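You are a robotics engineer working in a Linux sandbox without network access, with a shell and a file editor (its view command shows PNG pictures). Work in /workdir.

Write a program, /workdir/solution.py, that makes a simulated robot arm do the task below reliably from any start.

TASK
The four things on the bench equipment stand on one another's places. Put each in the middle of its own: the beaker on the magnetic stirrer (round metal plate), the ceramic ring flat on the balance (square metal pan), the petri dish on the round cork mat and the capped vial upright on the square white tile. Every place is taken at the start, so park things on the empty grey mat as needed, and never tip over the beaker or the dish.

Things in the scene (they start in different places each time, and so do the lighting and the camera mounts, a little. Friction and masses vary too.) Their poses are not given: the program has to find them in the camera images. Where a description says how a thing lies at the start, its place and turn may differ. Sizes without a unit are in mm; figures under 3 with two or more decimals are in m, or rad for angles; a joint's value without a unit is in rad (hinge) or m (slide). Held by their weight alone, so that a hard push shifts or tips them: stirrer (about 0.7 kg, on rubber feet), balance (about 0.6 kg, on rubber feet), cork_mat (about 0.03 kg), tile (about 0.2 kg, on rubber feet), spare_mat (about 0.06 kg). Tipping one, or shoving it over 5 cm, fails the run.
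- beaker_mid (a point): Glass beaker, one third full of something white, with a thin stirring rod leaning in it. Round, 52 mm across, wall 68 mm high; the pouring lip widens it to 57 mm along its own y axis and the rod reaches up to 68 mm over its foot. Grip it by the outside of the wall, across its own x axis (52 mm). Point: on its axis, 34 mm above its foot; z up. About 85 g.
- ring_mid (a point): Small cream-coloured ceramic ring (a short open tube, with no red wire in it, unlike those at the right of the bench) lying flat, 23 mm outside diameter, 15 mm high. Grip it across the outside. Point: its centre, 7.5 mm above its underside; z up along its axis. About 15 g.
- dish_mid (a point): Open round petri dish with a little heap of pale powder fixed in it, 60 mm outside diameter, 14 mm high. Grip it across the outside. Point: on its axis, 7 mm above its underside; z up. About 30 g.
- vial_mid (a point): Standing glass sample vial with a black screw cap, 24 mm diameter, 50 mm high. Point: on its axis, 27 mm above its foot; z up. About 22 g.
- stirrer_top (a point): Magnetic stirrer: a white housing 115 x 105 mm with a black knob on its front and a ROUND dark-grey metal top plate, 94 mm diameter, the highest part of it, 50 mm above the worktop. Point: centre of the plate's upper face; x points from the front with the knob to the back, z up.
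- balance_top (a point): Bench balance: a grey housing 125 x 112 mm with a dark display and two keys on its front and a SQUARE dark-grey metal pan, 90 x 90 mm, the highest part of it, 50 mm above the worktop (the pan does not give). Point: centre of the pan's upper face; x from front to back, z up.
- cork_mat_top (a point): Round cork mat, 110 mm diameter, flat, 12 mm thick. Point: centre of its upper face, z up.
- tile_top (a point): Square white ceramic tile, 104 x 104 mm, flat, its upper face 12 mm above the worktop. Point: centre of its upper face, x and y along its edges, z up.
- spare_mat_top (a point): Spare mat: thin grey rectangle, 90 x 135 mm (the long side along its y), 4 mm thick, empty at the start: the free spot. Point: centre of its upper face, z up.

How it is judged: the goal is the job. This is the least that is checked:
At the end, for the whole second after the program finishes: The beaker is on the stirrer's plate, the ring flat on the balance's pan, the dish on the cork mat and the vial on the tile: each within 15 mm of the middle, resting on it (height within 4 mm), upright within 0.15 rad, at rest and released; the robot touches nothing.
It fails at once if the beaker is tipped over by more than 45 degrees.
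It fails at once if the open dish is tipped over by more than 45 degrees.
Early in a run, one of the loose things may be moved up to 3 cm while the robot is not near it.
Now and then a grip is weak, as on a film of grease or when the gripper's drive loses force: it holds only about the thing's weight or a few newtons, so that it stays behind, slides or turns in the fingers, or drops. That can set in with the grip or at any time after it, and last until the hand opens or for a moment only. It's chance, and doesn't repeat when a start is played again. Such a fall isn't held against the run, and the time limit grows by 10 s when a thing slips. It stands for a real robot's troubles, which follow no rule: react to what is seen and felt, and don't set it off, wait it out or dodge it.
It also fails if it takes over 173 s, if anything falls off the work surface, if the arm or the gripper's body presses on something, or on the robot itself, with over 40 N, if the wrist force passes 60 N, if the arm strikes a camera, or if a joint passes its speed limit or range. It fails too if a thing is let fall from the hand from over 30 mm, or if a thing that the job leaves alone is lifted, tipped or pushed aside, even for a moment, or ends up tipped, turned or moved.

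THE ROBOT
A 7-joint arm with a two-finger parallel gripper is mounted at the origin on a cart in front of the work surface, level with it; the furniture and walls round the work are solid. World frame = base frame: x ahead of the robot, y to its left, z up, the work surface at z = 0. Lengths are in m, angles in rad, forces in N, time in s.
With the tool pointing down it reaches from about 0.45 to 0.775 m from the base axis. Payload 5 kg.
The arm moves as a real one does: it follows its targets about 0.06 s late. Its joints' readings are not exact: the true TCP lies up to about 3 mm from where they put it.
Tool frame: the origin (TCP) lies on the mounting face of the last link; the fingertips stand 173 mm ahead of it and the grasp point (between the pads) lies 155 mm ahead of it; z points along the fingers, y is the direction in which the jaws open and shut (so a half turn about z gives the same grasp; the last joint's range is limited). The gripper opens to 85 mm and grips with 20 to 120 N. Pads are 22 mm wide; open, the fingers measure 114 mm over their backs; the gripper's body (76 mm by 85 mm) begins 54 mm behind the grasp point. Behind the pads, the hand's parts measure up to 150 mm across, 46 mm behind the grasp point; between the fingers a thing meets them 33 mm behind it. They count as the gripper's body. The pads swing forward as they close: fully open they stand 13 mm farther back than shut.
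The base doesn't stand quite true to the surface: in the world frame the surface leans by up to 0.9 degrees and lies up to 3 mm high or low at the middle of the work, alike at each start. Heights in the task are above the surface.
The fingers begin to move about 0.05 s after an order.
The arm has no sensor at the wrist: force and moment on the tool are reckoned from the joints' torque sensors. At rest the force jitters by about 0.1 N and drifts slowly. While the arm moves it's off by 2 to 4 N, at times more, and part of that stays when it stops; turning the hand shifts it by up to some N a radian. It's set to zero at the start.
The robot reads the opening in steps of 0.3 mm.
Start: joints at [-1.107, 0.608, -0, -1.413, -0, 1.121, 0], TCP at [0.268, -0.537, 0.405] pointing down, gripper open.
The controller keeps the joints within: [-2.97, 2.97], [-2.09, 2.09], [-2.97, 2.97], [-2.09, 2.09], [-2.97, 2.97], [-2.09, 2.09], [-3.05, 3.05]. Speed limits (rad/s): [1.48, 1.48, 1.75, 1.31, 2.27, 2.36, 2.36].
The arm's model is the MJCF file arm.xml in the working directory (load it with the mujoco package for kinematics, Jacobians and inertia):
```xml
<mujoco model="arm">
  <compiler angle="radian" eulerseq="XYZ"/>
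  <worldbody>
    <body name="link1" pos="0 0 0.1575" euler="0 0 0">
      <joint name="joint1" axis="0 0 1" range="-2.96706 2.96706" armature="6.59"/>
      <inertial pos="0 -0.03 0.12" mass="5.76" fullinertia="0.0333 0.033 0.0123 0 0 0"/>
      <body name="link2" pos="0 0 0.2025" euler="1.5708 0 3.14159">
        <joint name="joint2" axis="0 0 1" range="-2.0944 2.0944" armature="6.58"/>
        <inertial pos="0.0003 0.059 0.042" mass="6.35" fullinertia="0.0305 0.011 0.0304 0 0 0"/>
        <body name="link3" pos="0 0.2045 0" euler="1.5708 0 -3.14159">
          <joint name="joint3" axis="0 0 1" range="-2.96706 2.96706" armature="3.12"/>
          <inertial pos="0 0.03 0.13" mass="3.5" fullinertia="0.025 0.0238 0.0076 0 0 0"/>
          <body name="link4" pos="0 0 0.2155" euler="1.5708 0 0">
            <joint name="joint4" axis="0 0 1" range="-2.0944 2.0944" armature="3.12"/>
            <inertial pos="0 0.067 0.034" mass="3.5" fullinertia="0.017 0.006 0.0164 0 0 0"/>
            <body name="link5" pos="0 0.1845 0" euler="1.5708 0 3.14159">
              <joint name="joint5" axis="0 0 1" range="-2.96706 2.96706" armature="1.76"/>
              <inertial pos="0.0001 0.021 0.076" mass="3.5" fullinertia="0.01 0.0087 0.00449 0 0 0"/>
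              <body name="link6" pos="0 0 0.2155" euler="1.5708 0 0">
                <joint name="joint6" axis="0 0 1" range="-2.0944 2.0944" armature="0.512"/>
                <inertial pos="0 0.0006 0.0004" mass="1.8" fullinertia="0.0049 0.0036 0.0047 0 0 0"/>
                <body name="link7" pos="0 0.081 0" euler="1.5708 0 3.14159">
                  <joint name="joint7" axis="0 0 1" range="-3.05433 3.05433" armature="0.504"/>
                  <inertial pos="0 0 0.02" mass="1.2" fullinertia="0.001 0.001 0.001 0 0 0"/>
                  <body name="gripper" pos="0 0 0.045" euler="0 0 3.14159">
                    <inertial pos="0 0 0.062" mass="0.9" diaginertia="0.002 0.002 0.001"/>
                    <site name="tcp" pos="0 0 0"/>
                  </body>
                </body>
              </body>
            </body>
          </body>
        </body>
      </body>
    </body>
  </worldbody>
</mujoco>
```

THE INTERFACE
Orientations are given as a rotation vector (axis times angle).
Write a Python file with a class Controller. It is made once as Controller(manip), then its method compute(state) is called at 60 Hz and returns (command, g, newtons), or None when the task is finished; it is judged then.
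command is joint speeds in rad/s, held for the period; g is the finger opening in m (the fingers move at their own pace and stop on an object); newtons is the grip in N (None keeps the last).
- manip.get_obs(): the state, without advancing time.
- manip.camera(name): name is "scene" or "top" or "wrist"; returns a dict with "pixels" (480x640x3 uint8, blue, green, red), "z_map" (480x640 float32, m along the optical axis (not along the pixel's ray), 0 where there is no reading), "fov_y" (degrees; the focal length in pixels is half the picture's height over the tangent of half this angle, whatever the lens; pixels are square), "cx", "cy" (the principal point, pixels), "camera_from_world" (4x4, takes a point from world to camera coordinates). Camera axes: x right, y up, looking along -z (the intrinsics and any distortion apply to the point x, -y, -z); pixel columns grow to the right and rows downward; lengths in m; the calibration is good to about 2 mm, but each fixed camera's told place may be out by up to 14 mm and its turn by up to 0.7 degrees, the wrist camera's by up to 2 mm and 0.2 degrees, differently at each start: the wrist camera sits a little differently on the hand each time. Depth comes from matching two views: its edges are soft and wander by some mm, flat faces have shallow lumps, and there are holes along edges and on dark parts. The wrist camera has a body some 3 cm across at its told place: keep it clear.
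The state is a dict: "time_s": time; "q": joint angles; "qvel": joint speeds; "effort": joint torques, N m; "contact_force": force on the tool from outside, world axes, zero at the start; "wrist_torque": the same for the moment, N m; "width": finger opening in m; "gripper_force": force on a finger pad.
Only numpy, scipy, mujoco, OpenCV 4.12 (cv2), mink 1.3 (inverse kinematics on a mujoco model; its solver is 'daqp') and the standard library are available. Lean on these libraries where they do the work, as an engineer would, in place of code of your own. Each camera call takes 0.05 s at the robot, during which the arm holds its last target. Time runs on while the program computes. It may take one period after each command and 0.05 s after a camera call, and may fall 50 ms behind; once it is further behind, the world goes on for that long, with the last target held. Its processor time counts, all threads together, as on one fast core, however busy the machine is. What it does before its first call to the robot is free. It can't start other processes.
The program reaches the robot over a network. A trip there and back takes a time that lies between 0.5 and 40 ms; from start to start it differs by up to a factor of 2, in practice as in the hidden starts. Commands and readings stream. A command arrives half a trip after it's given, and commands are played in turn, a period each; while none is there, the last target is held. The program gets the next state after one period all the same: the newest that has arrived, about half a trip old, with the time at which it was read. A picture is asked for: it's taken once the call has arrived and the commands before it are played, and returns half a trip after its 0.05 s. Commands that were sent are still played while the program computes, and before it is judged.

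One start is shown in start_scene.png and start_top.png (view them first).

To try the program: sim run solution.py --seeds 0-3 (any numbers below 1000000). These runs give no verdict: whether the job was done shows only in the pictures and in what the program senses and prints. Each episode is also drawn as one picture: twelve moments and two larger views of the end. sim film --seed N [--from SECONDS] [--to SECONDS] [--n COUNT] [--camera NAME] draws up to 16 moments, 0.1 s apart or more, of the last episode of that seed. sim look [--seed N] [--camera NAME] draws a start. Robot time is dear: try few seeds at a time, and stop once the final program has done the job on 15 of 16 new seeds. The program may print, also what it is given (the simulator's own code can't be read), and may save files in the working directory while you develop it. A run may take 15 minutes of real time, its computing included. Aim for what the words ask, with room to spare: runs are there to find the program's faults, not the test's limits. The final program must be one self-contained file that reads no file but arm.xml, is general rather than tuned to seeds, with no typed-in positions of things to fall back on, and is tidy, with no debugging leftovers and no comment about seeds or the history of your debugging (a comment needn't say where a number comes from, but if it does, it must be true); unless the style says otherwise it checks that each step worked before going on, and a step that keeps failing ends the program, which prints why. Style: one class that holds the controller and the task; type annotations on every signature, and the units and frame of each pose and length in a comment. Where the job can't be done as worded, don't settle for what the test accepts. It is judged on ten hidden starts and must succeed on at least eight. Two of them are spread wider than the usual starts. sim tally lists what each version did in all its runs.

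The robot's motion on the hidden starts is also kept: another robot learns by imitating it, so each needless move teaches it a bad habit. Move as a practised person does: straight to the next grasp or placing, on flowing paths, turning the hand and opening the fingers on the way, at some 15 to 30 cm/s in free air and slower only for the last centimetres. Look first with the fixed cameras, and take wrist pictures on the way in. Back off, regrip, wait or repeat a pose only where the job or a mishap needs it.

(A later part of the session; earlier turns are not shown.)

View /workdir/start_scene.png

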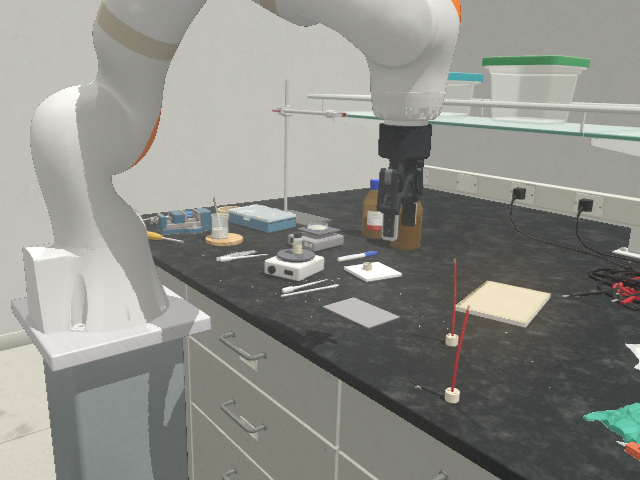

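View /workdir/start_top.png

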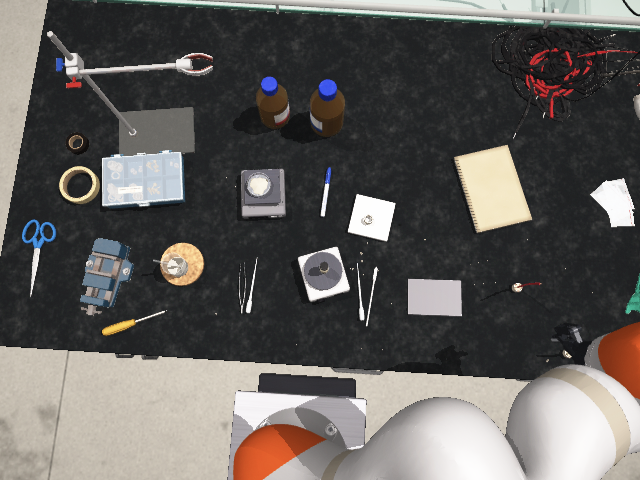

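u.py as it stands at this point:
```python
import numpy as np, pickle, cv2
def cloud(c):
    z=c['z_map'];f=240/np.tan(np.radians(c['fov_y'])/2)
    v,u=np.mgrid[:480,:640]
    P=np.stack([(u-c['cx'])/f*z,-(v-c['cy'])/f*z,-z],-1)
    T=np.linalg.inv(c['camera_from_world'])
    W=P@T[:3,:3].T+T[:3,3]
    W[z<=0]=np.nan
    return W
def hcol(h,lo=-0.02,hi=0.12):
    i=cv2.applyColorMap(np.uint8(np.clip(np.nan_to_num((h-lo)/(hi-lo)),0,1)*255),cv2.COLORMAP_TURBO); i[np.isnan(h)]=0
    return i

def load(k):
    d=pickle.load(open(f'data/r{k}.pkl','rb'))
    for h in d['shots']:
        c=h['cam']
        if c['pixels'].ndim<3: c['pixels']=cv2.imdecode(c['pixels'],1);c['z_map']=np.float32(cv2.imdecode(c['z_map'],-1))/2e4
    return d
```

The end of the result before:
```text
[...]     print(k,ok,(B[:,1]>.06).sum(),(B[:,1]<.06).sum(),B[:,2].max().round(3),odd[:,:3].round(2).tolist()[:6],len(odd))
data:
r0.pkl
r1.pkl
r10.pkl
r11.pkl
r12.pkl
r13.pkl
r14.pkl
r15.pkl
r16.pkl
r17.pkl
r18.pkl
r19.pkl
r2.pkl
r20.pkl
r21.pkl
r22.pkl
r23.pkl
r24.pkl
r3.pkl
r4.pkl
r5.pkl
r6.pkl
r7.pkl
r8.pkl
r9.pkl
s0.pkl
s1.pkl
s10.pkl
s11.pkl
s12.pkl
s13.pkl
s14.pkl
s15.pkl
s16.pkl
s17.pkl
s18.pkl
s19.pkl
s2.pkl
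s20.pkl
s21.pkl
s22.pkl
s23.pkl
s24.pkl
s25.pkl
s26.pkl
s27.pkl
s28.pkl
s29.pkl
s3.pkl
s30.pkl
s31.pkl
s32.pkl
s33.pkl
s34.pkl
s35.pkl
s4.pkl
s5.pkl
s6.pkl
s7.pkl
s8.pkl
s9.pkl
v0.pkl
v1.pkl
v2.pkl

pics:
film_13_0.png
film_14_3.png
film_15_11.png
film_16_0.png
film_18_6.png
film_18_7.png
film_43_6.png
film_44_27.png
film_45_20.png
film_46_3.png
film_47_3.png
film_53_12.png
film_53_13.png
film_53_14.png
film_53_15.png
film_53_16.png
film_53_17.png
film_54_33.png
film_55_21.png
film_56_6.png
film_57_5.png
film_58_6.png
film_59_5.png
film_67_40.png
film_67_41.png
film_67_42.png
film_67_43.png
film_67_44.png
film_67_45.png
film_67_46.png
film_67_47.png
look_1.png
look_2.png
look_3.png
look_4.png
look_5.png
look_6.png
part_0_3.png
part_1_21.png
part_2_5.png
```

```bash
cd /workdir && cat -n solution.py | sed -n 244,380p
```

```bash
cd /workdir && cat -n solution.py | sed -n 840,982p
```

```bash
cd /workdir && python -c "
from u import *
for k in (21,23):
    d=load(k)
    for t,n in d['notes']: print(round(t,2),n)
    print([(i,s['camera'],round(s['t'],1)) for i,s in enumerate(d['shots'])])
    print('=====')
"
```

```text
   244	        self.held = name
   245	        self._note_grip(self.pose[:3], self._rotation(self.pose), self.things[name])
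   246	        widths: deque[float] = deque(maxlen=4)
   247	        for _ in range(round(1.5 / PERIOD)):
   248	            yield from self._hold(PERIOD)
   249	            widths.append(self.state["width"])
   250	            if widths[-1] < self.pose[5] - 0.005 and np.ptp(widths) < 0.0005:
   251	                break
   252	        self.forces.clear()
   253	        self.nearby = np.zeros((0, 4))
   254	        if abs(self.state["width"] - DIAMETER[name]) > 0.006:
   255	            self.held = None
   256	            return f"the fingers shut to {1000 * self.state['width']:.0f} mm"
   257	        return None
   258	
   259	    def _put(self, name: str, place: str) -> Steps:
   260	        """Carry the held thing to a place, set it down and see that it stands there."""
   261	        goal = self._setting_pose(name, place, self.pose[3])
   262	        path = self._arch(goal, goal[2] + 0.012, name)
   263	        room = max(HEIGHT[name] - GRIP_AT[name] + 0.006, 0.025)  # for the thing to have slid down
   264	        high = np.flatnonzero(path[:, 2] >= min(goal[2] + room, path[:, 2].max()))
   265	        look = max(high[-1], len(path) - round(2.5 * room / STEP))
   266	        if not (yield from self._follow(path[:look + 1], self._lost_or_bumped, CRUISE, LOOKING)):
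   267	            return (yield from self._carry_trouble(name))
   268	
   269	        picture = self._wrist_picture()
   270	        self._refine_place(place, picture)
   271	        self._check_grip(name, picture)
   272	        if not (yield from self._lower(name, place, path[look:])):
   273	            return (yield from self._carry_trouble(name))
   274	
   275	        self._let_go(name)
   276	        for _ in range(round(1.0 / PERIOD)):
   277	            yield from self._hold(PERIOD)
   278	            if self.state["width"] > DIAMETER[name] + FINGER_GAP:
   279	                break
   280	        self.forces.clear()
   281	        if not self._locate(name, self._wrist_picture(), 0.03):
   282	            return "not seen after setting it down"
   283	        return None if self._settled(name, place) else "not yet upright in the middle"
   284	
   285	    def _lower(self, name: str, place: str, planned: Array) -> Steps:
   286	        """Correct the rest of a carry and end it by touch. Returns whether the thing is down."""
   287	        above = self._setting_pose(name, place, planned[-1, 3]) + [0, 0, 0.0015, 0, 0, 0]
   288	        if np.linalg.norm((above - planned[-1]) * PATH_METRIC) < 0.012:
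   289	            path, speed = self._bend(planned, above, above[2] + 0.004), LOOKING
   290	        else:
   291	            self.speed = 0.0
   292	            path, speed = self._arch(above, above[2] + 0.01, name), CLOSING_IN
   293	        self.least_grip = self.state["gripper_force"]
   294	        if not (yield from self._follow(path, self._lowering_upset, speed, CREEP)):
   295	            if self._lost_or_bumped():
   296	                return (not self._lost() and self._push()[2] > BUMP / 2
   297	                        and np.linalg.norm(self.pose[:2] - above[:2]) < CENTRED)
   298	            # The thing may have slid since the picture, so it may touch down early.
   299	            if not (yield from self._follow(np.array([self.pose, above]), self._lost_or_touched,
   300	                                            3 * CREEP, CREEP)):
   301	                return not self._lost()
   302	        yield from self._follow(np.array([above, above - [0, 0, 0.0045, 0, 0, 0]]),
   303	                                self._lost_or_touched, CREEP)
   304	        return not self._lost()
   305	
   306	    def _carry_trouble(self, name: str) -> Steps:
   307	        """React to a carry that was cut short, and return why it was."""
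   308	        if self._lost():
   309	            self._let_go(name)
   310	            return "slipped from the fingers"
   311	        yield from self._rise(self.pose[2] + 0.03)
   312	        return "bumped while carrying it"
   313	
   314	    def _let_go(self, name: str) -> None:
   315	        """Open the fingers, and note where the thing was when they last held it."""
   316	        rotation = self._rotation(self.pose)
   317	        self.things[name] = self._thing_pose(self.pose[:3] + rotation @ self.held_foot,
   318	                                             rotation @ self.held_axis)
   319	        self.stands_on[name] = self._place_under(self.things[name])
   320	        self.held = None
   321	
   322	    def _search(self, name: str) -> Steps:
   323	        """Look for a thing: under the hand, where the top camera shows a change, behind it."""
   324	        posts = self._obstacles(name)
   325	        under = posts[np.linalg.norm(posts[:, :2] - self.pose[:2], axis=1) < posts[:, 3] + 0.02]
   326	        low = min(np.max(under[:, 2], initial=0) + TALLEST[name] + 0.04, OVERHEAD)
   327	        landed = self.state["time_s"] + 0.4
   328	        yield from self._rise(low)
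   329	        yield from self._hold(landed - self.state["time_s"])
   330	        if (yield from self._watch(name, 0.15)):
   331	            return True
   332	        last = self.things[name].copy()
   333	        behind = last[:2] - 0.1 * np.array([np.cos(self.pose[3]), np.sin(self.pose[3])])
   334	        for spot in [*self._new_spots(last[:2]), behind]:
   335	            self.things[name][:2] = spot
   336	            radius = np.linalg.norm(spot)
   337	            view = np.r_[spot * np.clip(radius, NEAREST, FARTHEST) / radius, OVERHEAD,
   338	                         self.pose[3], 0, MAX_OPENING]
   339	            path = self._arch(self._best_turn(view, TURNS, name), OVERHEAD, name)
   340	            yield from self._follow(path, self._bumped)
   341	            if (yield from self._watch(name, 0.25)):
   342	                return True
   343	        self.things[name] = last
   344	        return False
   345	
   346	    def _watch(self, name: str, half: float) -> Steps:
   347	        """Locate a thing within `half` of where it was; if it is rolling, see it come to rest."""
   348	        for _ in range(12):
   349	            before = self.things[name]
   350	            if not self._locate(name, self._wrist_picture(), half):
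   351	                return False
   352	            now = self.things[name]
   353	            if now[4] == 0 or np.linalg.norm(self._middle(name, now)
   354	                                             - self._middle(name, before)) < 0.002:
   355	                break
   356	            yield from self._hold(0.25)
   357	        return True
   358	
   359	    # ---------------------------------------------------------------- grasps and set-downs
   360	
   361	    @staticmethod
   362	    def _axis(thing: Array) -> Array:
   363	        """The unit vector from a thing's foot to its top."""
   364	        heading, tilt = thing[3:]
   365	        return np.array([np.sin(tilt) * np.cos(heading), np.sin(tilt) * np.sin(heading),
   366	                         np.cos(tilt)])
   367	
   368	    @staticmethod
   369	    def _thing_pose(foot: Array, axis: Array) -> Array:
   370	        return np.r_[foot, np.arctan2(axis[1], axis[0]), np.arccos(np.clip(axis[2], -1, 1))]
   371	
   372	    def _middle(self, name: str, thing: Array) -> Array:
   373	        return thing[:3] + self._axis(thing) * HEIGHT[name] / 2
   374	
   375	    def _end_for_end(self, name: str, thing: Array) -> Array:
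   376	        """The same pose with foot and top exchanged, which for the ring is just as good."""
   377	        return self._thing_pose(2 * self._middle(name, thing) - thing[:3], -self._axis(thing))
   378	
   379	    @staticmethod
   380	    def _top(name: str, thing: Array) -> float:
```

```text
   840	    def _find_places(self, picture: Picture, heights: Array) -> bool:
   841	        """Match each place's outline against its height or colour in the top picture."""
   842	        grid = np.mgrid[0.15:0.92:0.003, -0.66:0.66:0.003]
   843	        ground = self._bench(picture, *grid)
   844	        allowed = self._in_reach(*grid)
   845	        hue, saturation, value = cv2.split(cv2.cvtColor(picture["pixels"], cv2.COLOR_BGR2HSV))
   846	        bright = value / np.median(value[np.abs(heights) < 0.004])  # against the worktop
   847	        raised = np.clip((heights - 0.015) / 0.015, 0, 1) * ~self._arm_pixels(heights)
   848	        light = np.clip((bright - 1.2) / 0.6, 0, 1)  # full even for the grey mat in shadow
   849	        plain = (saturation < 60) & (heights > -0.03)
   850	        features = {"box 1": raised, "box 2": raised,
   851	                    "cork": light * ((hue < 30) & (saturation > 60)),
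   852	                    "spare": light * (plain & (heights < 0.02)),
   853	                    "tile": np.clip(bright / 2 - 0.75, 0, 1) * (plain & (heights < 0.15))}
   854	        found = {}
   855	        for name, feature in features.items():
   856	            flat = self._sample(picture, feature, *grid, ground + LEVEL.get(name, 0.04))
   857	            yaws = np.radians(np.arange(0, 90 if name == "tile" else 180, 7.5))
   858	            score, found[name] = self._match(flat, grid, allowed, OUTLINE.get(name, HOUSING),
   859	                                             yaws, (0.02 if name in OUTLINE else 0.06, 0.012))
   860	            if score < 0.45:
   861	                return False
   862	            allowed &= np.hypot(grid[0] - found[name][0], grid[1] - found[name][1]) > 0.1
   863	
   864	        shade = -self._sample(picture, value, *grid, ground + LEVEL["stirrer"])
   865	        plates = {}
   866	        for box, place in itertools.product(("box 1", "box 2"), HOUSED):
   867	            near = np.hypot(grid[0] - found[box][0], grid[1] - found[box][1]) < 0.02
   868	            plates[box, place] = self._match(shade, grid, near, OUTLINE[place], found[box][2:],
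   869	                                             (0.008, 0.006))
   870	        round_first = plates["box 1", "stirrer"][0] > plates["box 2", "stirrer"][0]
   871	        found["stirrer"] = plates["box 1" if round_first else "box 2", "stirrer"][1]
   872	        found["balance"] = plates["box 2" if round_first else "box 1", "balance"][1]
   873	        self.places = {place: np.insert(found[place], 2, LEVEL[place]) for place in OUTLINE}
   874	        return True
   875	
   876	    def _find_parking(self, picture: Picture) -> Array:
   877	        """The offset from the spare mat's middle to a spot on it with nothing lying across."""
   878	        x, y, level, yaw = self.places["spare"]
   879	        grid = self._grid(self.places["spare"], 0.09, 0.002)
   880	        mat = self._outside(grid[0] - x, grid[1] - y, OUTLINE["spare"], yaw) < -0.008
   881	        seen = self._sample(picture, picture["pixels"].mean(axis=2), *grid,
   882	                            self._bench(picture, x, y) + level)
   883	        marks = grid[:, mat & (np.abs(seen / np.median(seen[mat]) - 1) > 0.15)].T - [x, y]
   884	        spots = np.outer([0, 0.028, -0.028], [-np.sin(yaw), np.cos(yaw)])
   885	        crowding = np.sum(np.linalg.norm(marks - spots[:, None], axis=2) < 0.05, axis=1)
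   886	        return spots[np.argmin(crowding // 5)]
   887	
   888	    def _find_things(self, picture: Picture, heights: Array) -> None:
   889	        """Tell the things apart by how much of a place stands tall or else differs in colour."""
   890	        colours = cv2.cvtColor(picture["pixels"], cv2.COLOR_BGR2Lab)
   891	        points = np.dstack([picture["points"][..., :2], heights])[heights > 0.02]
   892	        pixel, cell = np.median(picture["z_map"]) / picture["focal"], 0.003
   893	        tall, odd, misfit = {}, {}, {}
   894	        for place in HOME.values():
   895	            x, y, level, yaw = self.places[place]
   896	            beyond = self._outside(points[:, 0] - x, points[:, 1] - y, OUTLINE[place], yaw)
   897	            tall[place] = points[(beyond < 0.006) & (points[:, 2] > level + 0.018)]
   898	            grid = self._grid(self.places[place], 0.08, cell)
   899	            face = self._outside(grid[0] - x, grid[1] - y, OUTLINE[place], yaw) < -0.005
   900	            seen = self._sample(picture, colours, *grid, self._bench(picture, x, y) + level + 0.008)
   901	            contrast = np.linalg.norm((seen - np.median(seen[face], axis=0)) * [1, 3, 3], axis=2)
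   902	            odd[place] = grid[:, face & (contrast > 0.6 * np.percentile(contrast[face], 99))].T
   903	            for name in HOME:
   904	                misfit[name, place] = abs(pixel * len(tall[place]) ** 0.5 - TALL_AREA[name] ** 0.5)
   905	                if name in PALE_AREA and place in HOUSED:
   906	                    misfit[name, place] += abs(cell * len(odd[place]) ** 0.5
   907	                                               - PALE_AREA[name] ** 0.5) / 2
   908	        _, order = min((sum(misfit[pair] for pair in zip(HOME, order)), order)
   909	                       for order in itertools.permutations(HOME.values())
   910	                       if all(HOME[name] != place for name, place in zip(HOME, order)))
   911	        self.stands_on = dict(zip(HOME, order))
   912	        for name, place in self.stands_on.items():
   913	            spots = tall[place] if TALL_AREA[name] else odd[place]
   914	            middle = np.median(spots[:, :2], axis=0) if len(spots) else self.places[place][:2]
   915	            self.things[name] = np.r_[middle, LEVEL[place], 0, 0]
   916	        spots = tall[self.stands_on["beaker"]]
   917	        rod = (spots[np.argsort(spots[:, 2])[-15:], :2] - self.things["beaker"][:2]).sum(axis=0)
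   918	        self.things["beaker"][3] = np.arctan2(rod[1], rod[0]) + ROD_TO_LIP
   919	
   920	    @staticmethod
   921	    def _arm_pixels(heights: Array) -> Array:
   922	        """The pixels on or beside anything higher than the things, which is mostly the arm."""
   923	        return cv2.dilate(np.uint8(heights > OVERHEAD), np.ones((21, 21))) > 0
   924	
   925	    def _find_clutter(self, picture: Picture, heights: Array, marked: Array) -> Array:
   926	        """The marked pixels away from the arm and the places, as obstacles."""
   927	        points = np.dstack([picture["points"][..., :2], heights])
   928	        points = points[marked & ~self._arm_pixels(heights)]
   929	        keep = (np.linalg.norm(points[:, :2], axis=1) < 0.95) & (points[:, 0] > BENCH_EDGE)
   930	        for pose in self.places.values():
   931	            keep &= np.linalg.norm(points[:, :2] - pose[:2], axis=1) > 0.11
   932	        return self._posts(points[keep], 0.02)
   933	
   934	    def _recheck_done(self) -> None:
   935	        """Take up again any finished thing that the top camera shows to have been shifted."""
   936	        if not self.done - self.doubted:
   937	            return
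   938	        picture = self._picture("top")
   939	        colours = cv2.cvtColor(picture["pixels"], cv2.COLOR_BGR2Lab)
   940	        arm = self._arm_pixels(self._heights(picture)) | (picture["z_map"] == 0)
   941	        for name in sorted(self.done - self.doubted):
   942	            weights, diameter, height = MARK[name]
   943	            x, y, level, _ = self.first_places[HOME[name]]
   944	            grid = self._grid(np.array([x, y]), 0.08, 0.002)
   945	            z = self._bench(self.first_view, x, y) + level + height
   946	            near = np.hypot(grid[0] - x, grid[1] - y) < 0.034
   947	            if self._sample(picture, arm, *grid, z)[near].mean() > 0.15:
   948	                continue
   949	            feature = self._sample(picture, colours, *grid, z) @ np.float32(weights)
   950	            contrast, found = self._match(feature, grid, near, (diameter,), np.zeros(1),
   951	                                          (0.012, 0.006))
   952	            offset = found[:2] - [x, y]
   953	            self._say(f"  DBG recheck {name} {contrast:.0f} {np.round(offset * 1000)}")
   954	            if np.linalg.norm(offset) > 0.01 or contrast < 8:
   955	                self._say(f"{name}: seems to have been shifted")
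   956	                self.things[name][:2] += offset
   957	                self.done.remove(name)
   958	                self.doubted.add(name)
   959	
   960	    def _new_spots(self, near: Array) -> Array:
   961	        """The xy of pale spots that were bare worktop at the start, nearest to xy `near` first."""
   962	        picture = self._picture("top")
   963	        before, now = (view["pixels"].max(axis=2) for view in (self.first_view, picture))
   964	        heights, dark = self._heights(picture), np.percentile(before, 30)
   965	        new = (cv2.dilate(before, np.ones((3, 3))) < 2 * dark) & (now > 2.3 * dark)
   966	        new &= (np.abs(heights) < 0.08) & ~self._arm_pixels(heights) & (picture["z_map"] > 0)
   967	        count, labels, stats, _ = cv2.connectedComponentsWithStats(np.uint8(new))
   968	        spots = np.array([picture["points"][labels == label, :2].mean(axis=0)
   969	                          for label in range(1, count)
   970	                          if stats[label, cv2.CC_STAT_AREA] >= 12]).reshape(-1, 2)
   971	        spots = spots[self._in_reach(*spots.T)]
   972	        return spots[np.argsort(np.linalg.norm(spots - near, axis=1))[:2]]
   973	
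   974	    # ---------------------------------------------------------------- the wrist camera
   975	
   976	    def _refine_place(self, place: str, picture: Picture) -> None:
   977	        """Fit a place's height and outline in a wrist picture, if enough of it shows."""
   978	        for other in set(self.places) - self.measured:
   979	            self.places[other][2] = self._bench(picture, *self.places[other][:2]) + LEVEL[other]
   980	        x, y, z, yaw = self.places[place]
   981	        grid = self._grid(self.places[place], 0.13, 0.0015)
   982	        depths = np.ascontiguousarray(picture["points"][..., 2])
```

```text
0.0 ring to spare
1.69   DBG tile 1.52 [-20.5   9.5   0.5]
1.69   DBG ring template 0.0 0.78
1.69   DBG ring fit 0.87 [6.2 5.8 0.2] tilt 0.04
4.85   DBG spare 1.30 [ 2.  -1.  -0.1]
4.85   DBG grip ring 0.84 [-0.2  1.3  0.3] 0.04
5.65   DBG spare 1.08 [ 0.5 -1.   0. ]
5.65   DBG ring template 0.0 0.79
5.65   DBG ring fit 0.93 [-0.5 -0.   1.1] tilt 0.04
5.65 vial to tile
6.8   DBG balance 1.54 [18.5  0.5  0.2]
6.8   DBG vial template 0.0 0.89
6.8   DBG vial fit 0.96 [3.1 1.1 0.5] tilt 0.03
9.3   DBG tile 1.27 [0.5 0.5 0.6]
9.3   DBG grip vial 0.97 [-1.1  1.5  1. ] 0.00
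10.36   DBG tile 1.31 [ 0.5  0.5 -0.4]
10.36   DBG vial template 0.0 0.84
10.36   DBG vial fit 0.95 [0.  0.1 0.5] tilt 0.01
10.36 ring to balance
12.51   DBG spare 1.34 [-1.   0.5 -0.1]
12.51   DBG ring template 0.0 0.78
12.51   DBG ring fit 0.91 [-0.3 -0.3 -0.9] tilt 0.02
14.47   DBG balance 1.27 [-1.   0.5 -0.7]
14.47   DBG grip ring 0.88 [-0.6  1.9  0. ] 0.05
15.31   DBG balance 1.08 [ 0.5  0.5 -0.1]
15.31   DBG ring template 0.0 0.78
15.31   DBG ring fit 0.93 [-0.2  0.1  0.7] tilt 0.04
15.31 dish to spare
16.63   DBG stirrer 1.50 [3.5 2.  0.5]
16.63   DBG dish template 0.0 0.72
16.63   DBG dish fit 0.93 [6.9 2.8 3.6] tilt 0.02
18.73   DBG spare 1.11 [0.5 0.5 0.1]
18.73   DBG grip dish 0.95 [-0.3  1.6 -0.1] 0.01
19.42   DBG spare 0.96 [0.5 0.5 0.3]
19.42   DBG dish template 0.0 0.72
19.42   DBG dish fit 0.96 [ 0.1 -0.1  0.4] tilt 0.01
19.42   DBG recheck ring 25 [14.  0.]
19.42 ring: seems to have been shifted
19.42   DBG recheck vial 131 [-2. -2.]
19.42 beaker to stirrer
21.29   DBG cork 1.33 [ 5.  -8.5 -0.1]
21.29   DBG beaker template 0.0 0.64
21.29   DBG beaker fit 0.77 [  3.6 -12.5   4.8] tilt 0.02
23.62   DBG stirrer 0.68 [ 2. -4.  0.]
23.62   DBG grip beaker 0.78 [0.5 1.9 0.2] 0.02
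24.82   DBG stirrer 1.01 [ 0.5 -4.  -0.2]
24.82   DBG beaker template 0.0 0.60
24.82   DBG beaker fit 0.81 [-0.3 -0.5  0.3] tilt 0.02
24.82   DBG recheck vial 131 [-2. -2.]
24.82 ring to balance
26.52   DBG balance 1.41 [ 2.  -4.   0.2]
26.52   DBG ring template 0.0 0.80
26.52   DBG ring fit 0.94 [-12.3  -5.5  -0.3] tilt 0.02
26.52 dish to cork
27.55   DBG spare 1.69 [ 0.5 -5.5 -0.3]
27.55   DBG dish template 0.0 0.75
27.55   DBG dish fit 0.94 [ 1.2 -5.3  0.2] tilt 0.01
29.86   DBG cork 1.09 [0.5 2.  0.1]
29.86   DBG grip dish 0.96 [-0.4  1.6  6.4] 0.07
29.86 dish: has slid or turned in the fingers
30.39   DBG cork 1.21 [-1.   2.   0.2]
30.39   DBG dish template 0.0 0.70
30.39   DBG dish fit 0.95 [ 0.2  0.5 -0.6] tilt 0.00
30.39   DBG recheck beaker 58 [-4.  4.]
30.39   DBG recheck vial 132 [-2. -2.]
30.84 all four things stand on their own places
[(0, 'wrist', 0.0), (1, 'top', 0.0), (2, 'wrist', 1.7), (3, 'wrist', 4.8), (4, 'wrist', 5.7), (5, 'wrist', 6.8), (6, 'wrist', 9.3), (7, 'wrist', 10.4), (8, 'wrist', 12.5), (9, 'wrist', 14.5), (10, 'wrist', 15.3), (11, 'top', 15.3), (12, 'wrist', 16.6), (13, 'wrist', 18.7), (14, 'wrist', 19.4), (15, 'top', 19.4), (16, 'wrist', 21.3), (17, 'wrist', 23.6), (18, 'wrist', 24.8), (19, 'top', 24.8), (20, 'wrist', 26.5), (21, 'top', 26.5), (22, 'wrist', 27.6), (23, 'wrist', 29.9), (24, 'wrist', 30.4), (25, 'top', 30.4)]
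=====
0.0 ring to spare
2.55   DBG cork 1.31 [-16.   -4.    0.1]
2.55   DBG ring template 0.0 0.81
2.55   DBG ring fit 0.92 [ 3.2 -2.2  1.2] tilt 0.02
4.89   DBG spare 1.26 [-2.5  2.  -0.1]
4.89   DBG grip ring 0.88 [-0.2  0.2  0.8] 0.04
5.79   DBG spare 1.02 [ 0.5  0.5 -0.1]
5.79   DBG ring template 0.0 0.76
5.79   DBG ring fit 0.95 [-0.1 -0.1  1.2] tilt 0.03
5.79 dish to cork
8.39   DBG balance 1.36 [17.  -1.   0.7]
8.39   DBG dish template 0.0 0.79
8.39   DBG dish fit 0.93 [6.6 0.5 4.7] tilt 0.01
10.88   DBG cork 1.04 [ 0.5  2.  -0.1]
10.88   DBG grip dish 0.96 [0.  0.2 0.3] 0.00
11.56   DBG cork 1.06 [ 0.5 -1.   0.3]
11.56   DBG dish template 0.0 0.69
11.56   DBG dish fit 0.94 [-0.2 -0.1  0.5] tilt 0.01
11.56 ring to balance
12.96   DBG spare 1.51 [ 0.5 -1.   0.4]
12.96   DBG ring template 0.0 0.80
12.96   DBG ring fit 0.93 [-0.3 -0.6  0.1] tilt 0.05
16.5   DBG balance 1.17 [ 0.5  0.5 -0.7]
16.5   DBG grip ring 0.87 [-0.8  0.1  0.9] 0.03
17.37   DBG balance 1.07 [0.5 0.5 0.1]
17.37   DBG ring template 0.0 0.76
17.37   DBG ring fit 0.94 [-0.2 -0.1  0.8] tilt 0.02
17.37   DBG recheck dish 47 [0. 2.]
17.37 vial to spare
18.37   DBG stirrer 1.43 [ 5.  -1.   0.3]
18.37   DBG vial template 0.0 0.78
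18.37   DBG vial fit 0.94 [3.  1.6 4.6] tilt 0.02
21.38   DBG spare 1.28 [-1.   0.5 -0.2]
21.38   DBG grip vial 0.97 [-1.   0.5  0.9] 0.00
22.48   DBG spare 1.19 [ 0.5  0.5 -0.3]
22.48   DBG vial template 0.0 0.86
22.48   DBG vial fit 0.96 [0.4 0.  0.3] tilt 0.01
22.48   DBG recheck dish 51 [0. 2.]
22.48   DBG recheck ring 23 [14.  0.]
22.48 ring: seems to have been shifted
22.48 ring to balance
25.24   DBG balance 1.31 [ 0.5 -1.  -0. ]
25.24   DBG ring template 0.0 0.81
25.24   DBG ring fit 0.93 [-14.3  -0.5  -0.4] tilt 0.01
25.24   DBG recheck dish 47 [0. 2.]
25.24 beaker to stirrer
26.82   DBG tile 1.31 [ 2.  -4.   0.2]
26.82   DBG beaker template 0.0 0.67
26.82   DBG beaker fit 0.75 [-0.4 -7.   6.9] tilt 0.02
29.3   DBG grip beaker 0.76 [0.7 1.  0.2] 0.03
30.53   DBG stirrer 1.00 [ 0.5 -2.5 -0.6]
30.53   DBG beaker template 0.0 0.59
30.53   DBG beaker fit 0.80 [-0.2  0.2  0.4] tilt 0.01
30.53   DBG recheck dish 49 [0. 2.]
30.53 vial to tile
32.9   DBG spare 1.36 [ 0.5 -2.5  0.3]
32.9   DBG vial template 0.0 0.87
32.9   DBG vial fit 0.92 [ 0.9 -2.9  0.1] tilt 0.02
37.27   DBG tile 1.11 [ 2.  2. -0.]
37.27   DBG grip vial 0.98 [ 0.5 -0.   0.4] 0.01
38.17   DBG tile 1.11 [-1.   0.5  0. ]
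38.17   DBG vial template 0.0 0.78
38.17   DBG vial fit 0.97 [-0.2  0.4  0.4] tilt 0.01
38.17   DBG recheck beaker 64 [-2.  0.]
38.17   DBG recheck dish 49 [0. 2.]
38.79 all four things stand on their own places
[(0, 'wrist', 0.0), (1, 'top', 0.0), (2, 'wrist', 2.5), (3, 'wrist', 4.9), (4, 'wrist', 5.8), (5, 'wrist', 8.4), (6, 'wrist', 10.9), (7, 'wrist', 11.6), (8, 'wrist', 13.0), (9, 'wrist', 16.5), (10, 'wrist', 17.4), (11, 'top', 17.4), (12, 'wrist', 18.4), (13, 'wrist', 21.4), (14, 'wrist', 22.5), (15, 'top', 22.5), (16, 'wrist', 25.2), (17, 'top', 25.2), (18, 'wrist', 26.8), (19, 'wrist', 29.3), (20, 'wrist', 30.5), (21, 'top', 30.5), (22, 'wrist', 32.9), (23, 'wrist', 37.3), (24, 'wrist', 38.2), (25, 'top', 38.2)]
=====
```

```bash
cd /workdir && cat > b1.py <<'E'
from u import *
T=[]
for k,i in ((21,15),(23,15),(20,None),(19,None)):
    d=load(k)
    tops=[j for j,s in enumerate(d['shots']) if s['camera']=='top']
    row=[]
    for j in (1,i or tops[-1]):
        c=d['shots'][j]['cam'];p=d['shots'][2]['places']['balance']
        q=c['camera_from_world']@np.r_[p[:3],1];f=240/np.tan(np.radians(c['fov_y'])/2)
        u,v=c['cx']-f*q[0]/q[2],c['cy']+f*q[1]/q[2]
        u0,v0=int(u)-40,int(v)-40
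        im=cv2.resize(c['pixels'][v0:v0+80,u0:u0+80],None,fx=5,fy=5,interpolation=cv2.INTER_CUBIC)
        cv2.drawMarker(im,(int((u-u0+.5)*5),int((v-v0+.5)*5)),(0,0,255));row.append(im)
    T.append(np.vstack(row))
cv2.imwrite('m.png',np.hstack(T))
E
python b1.py
```

View /workdir/m.png

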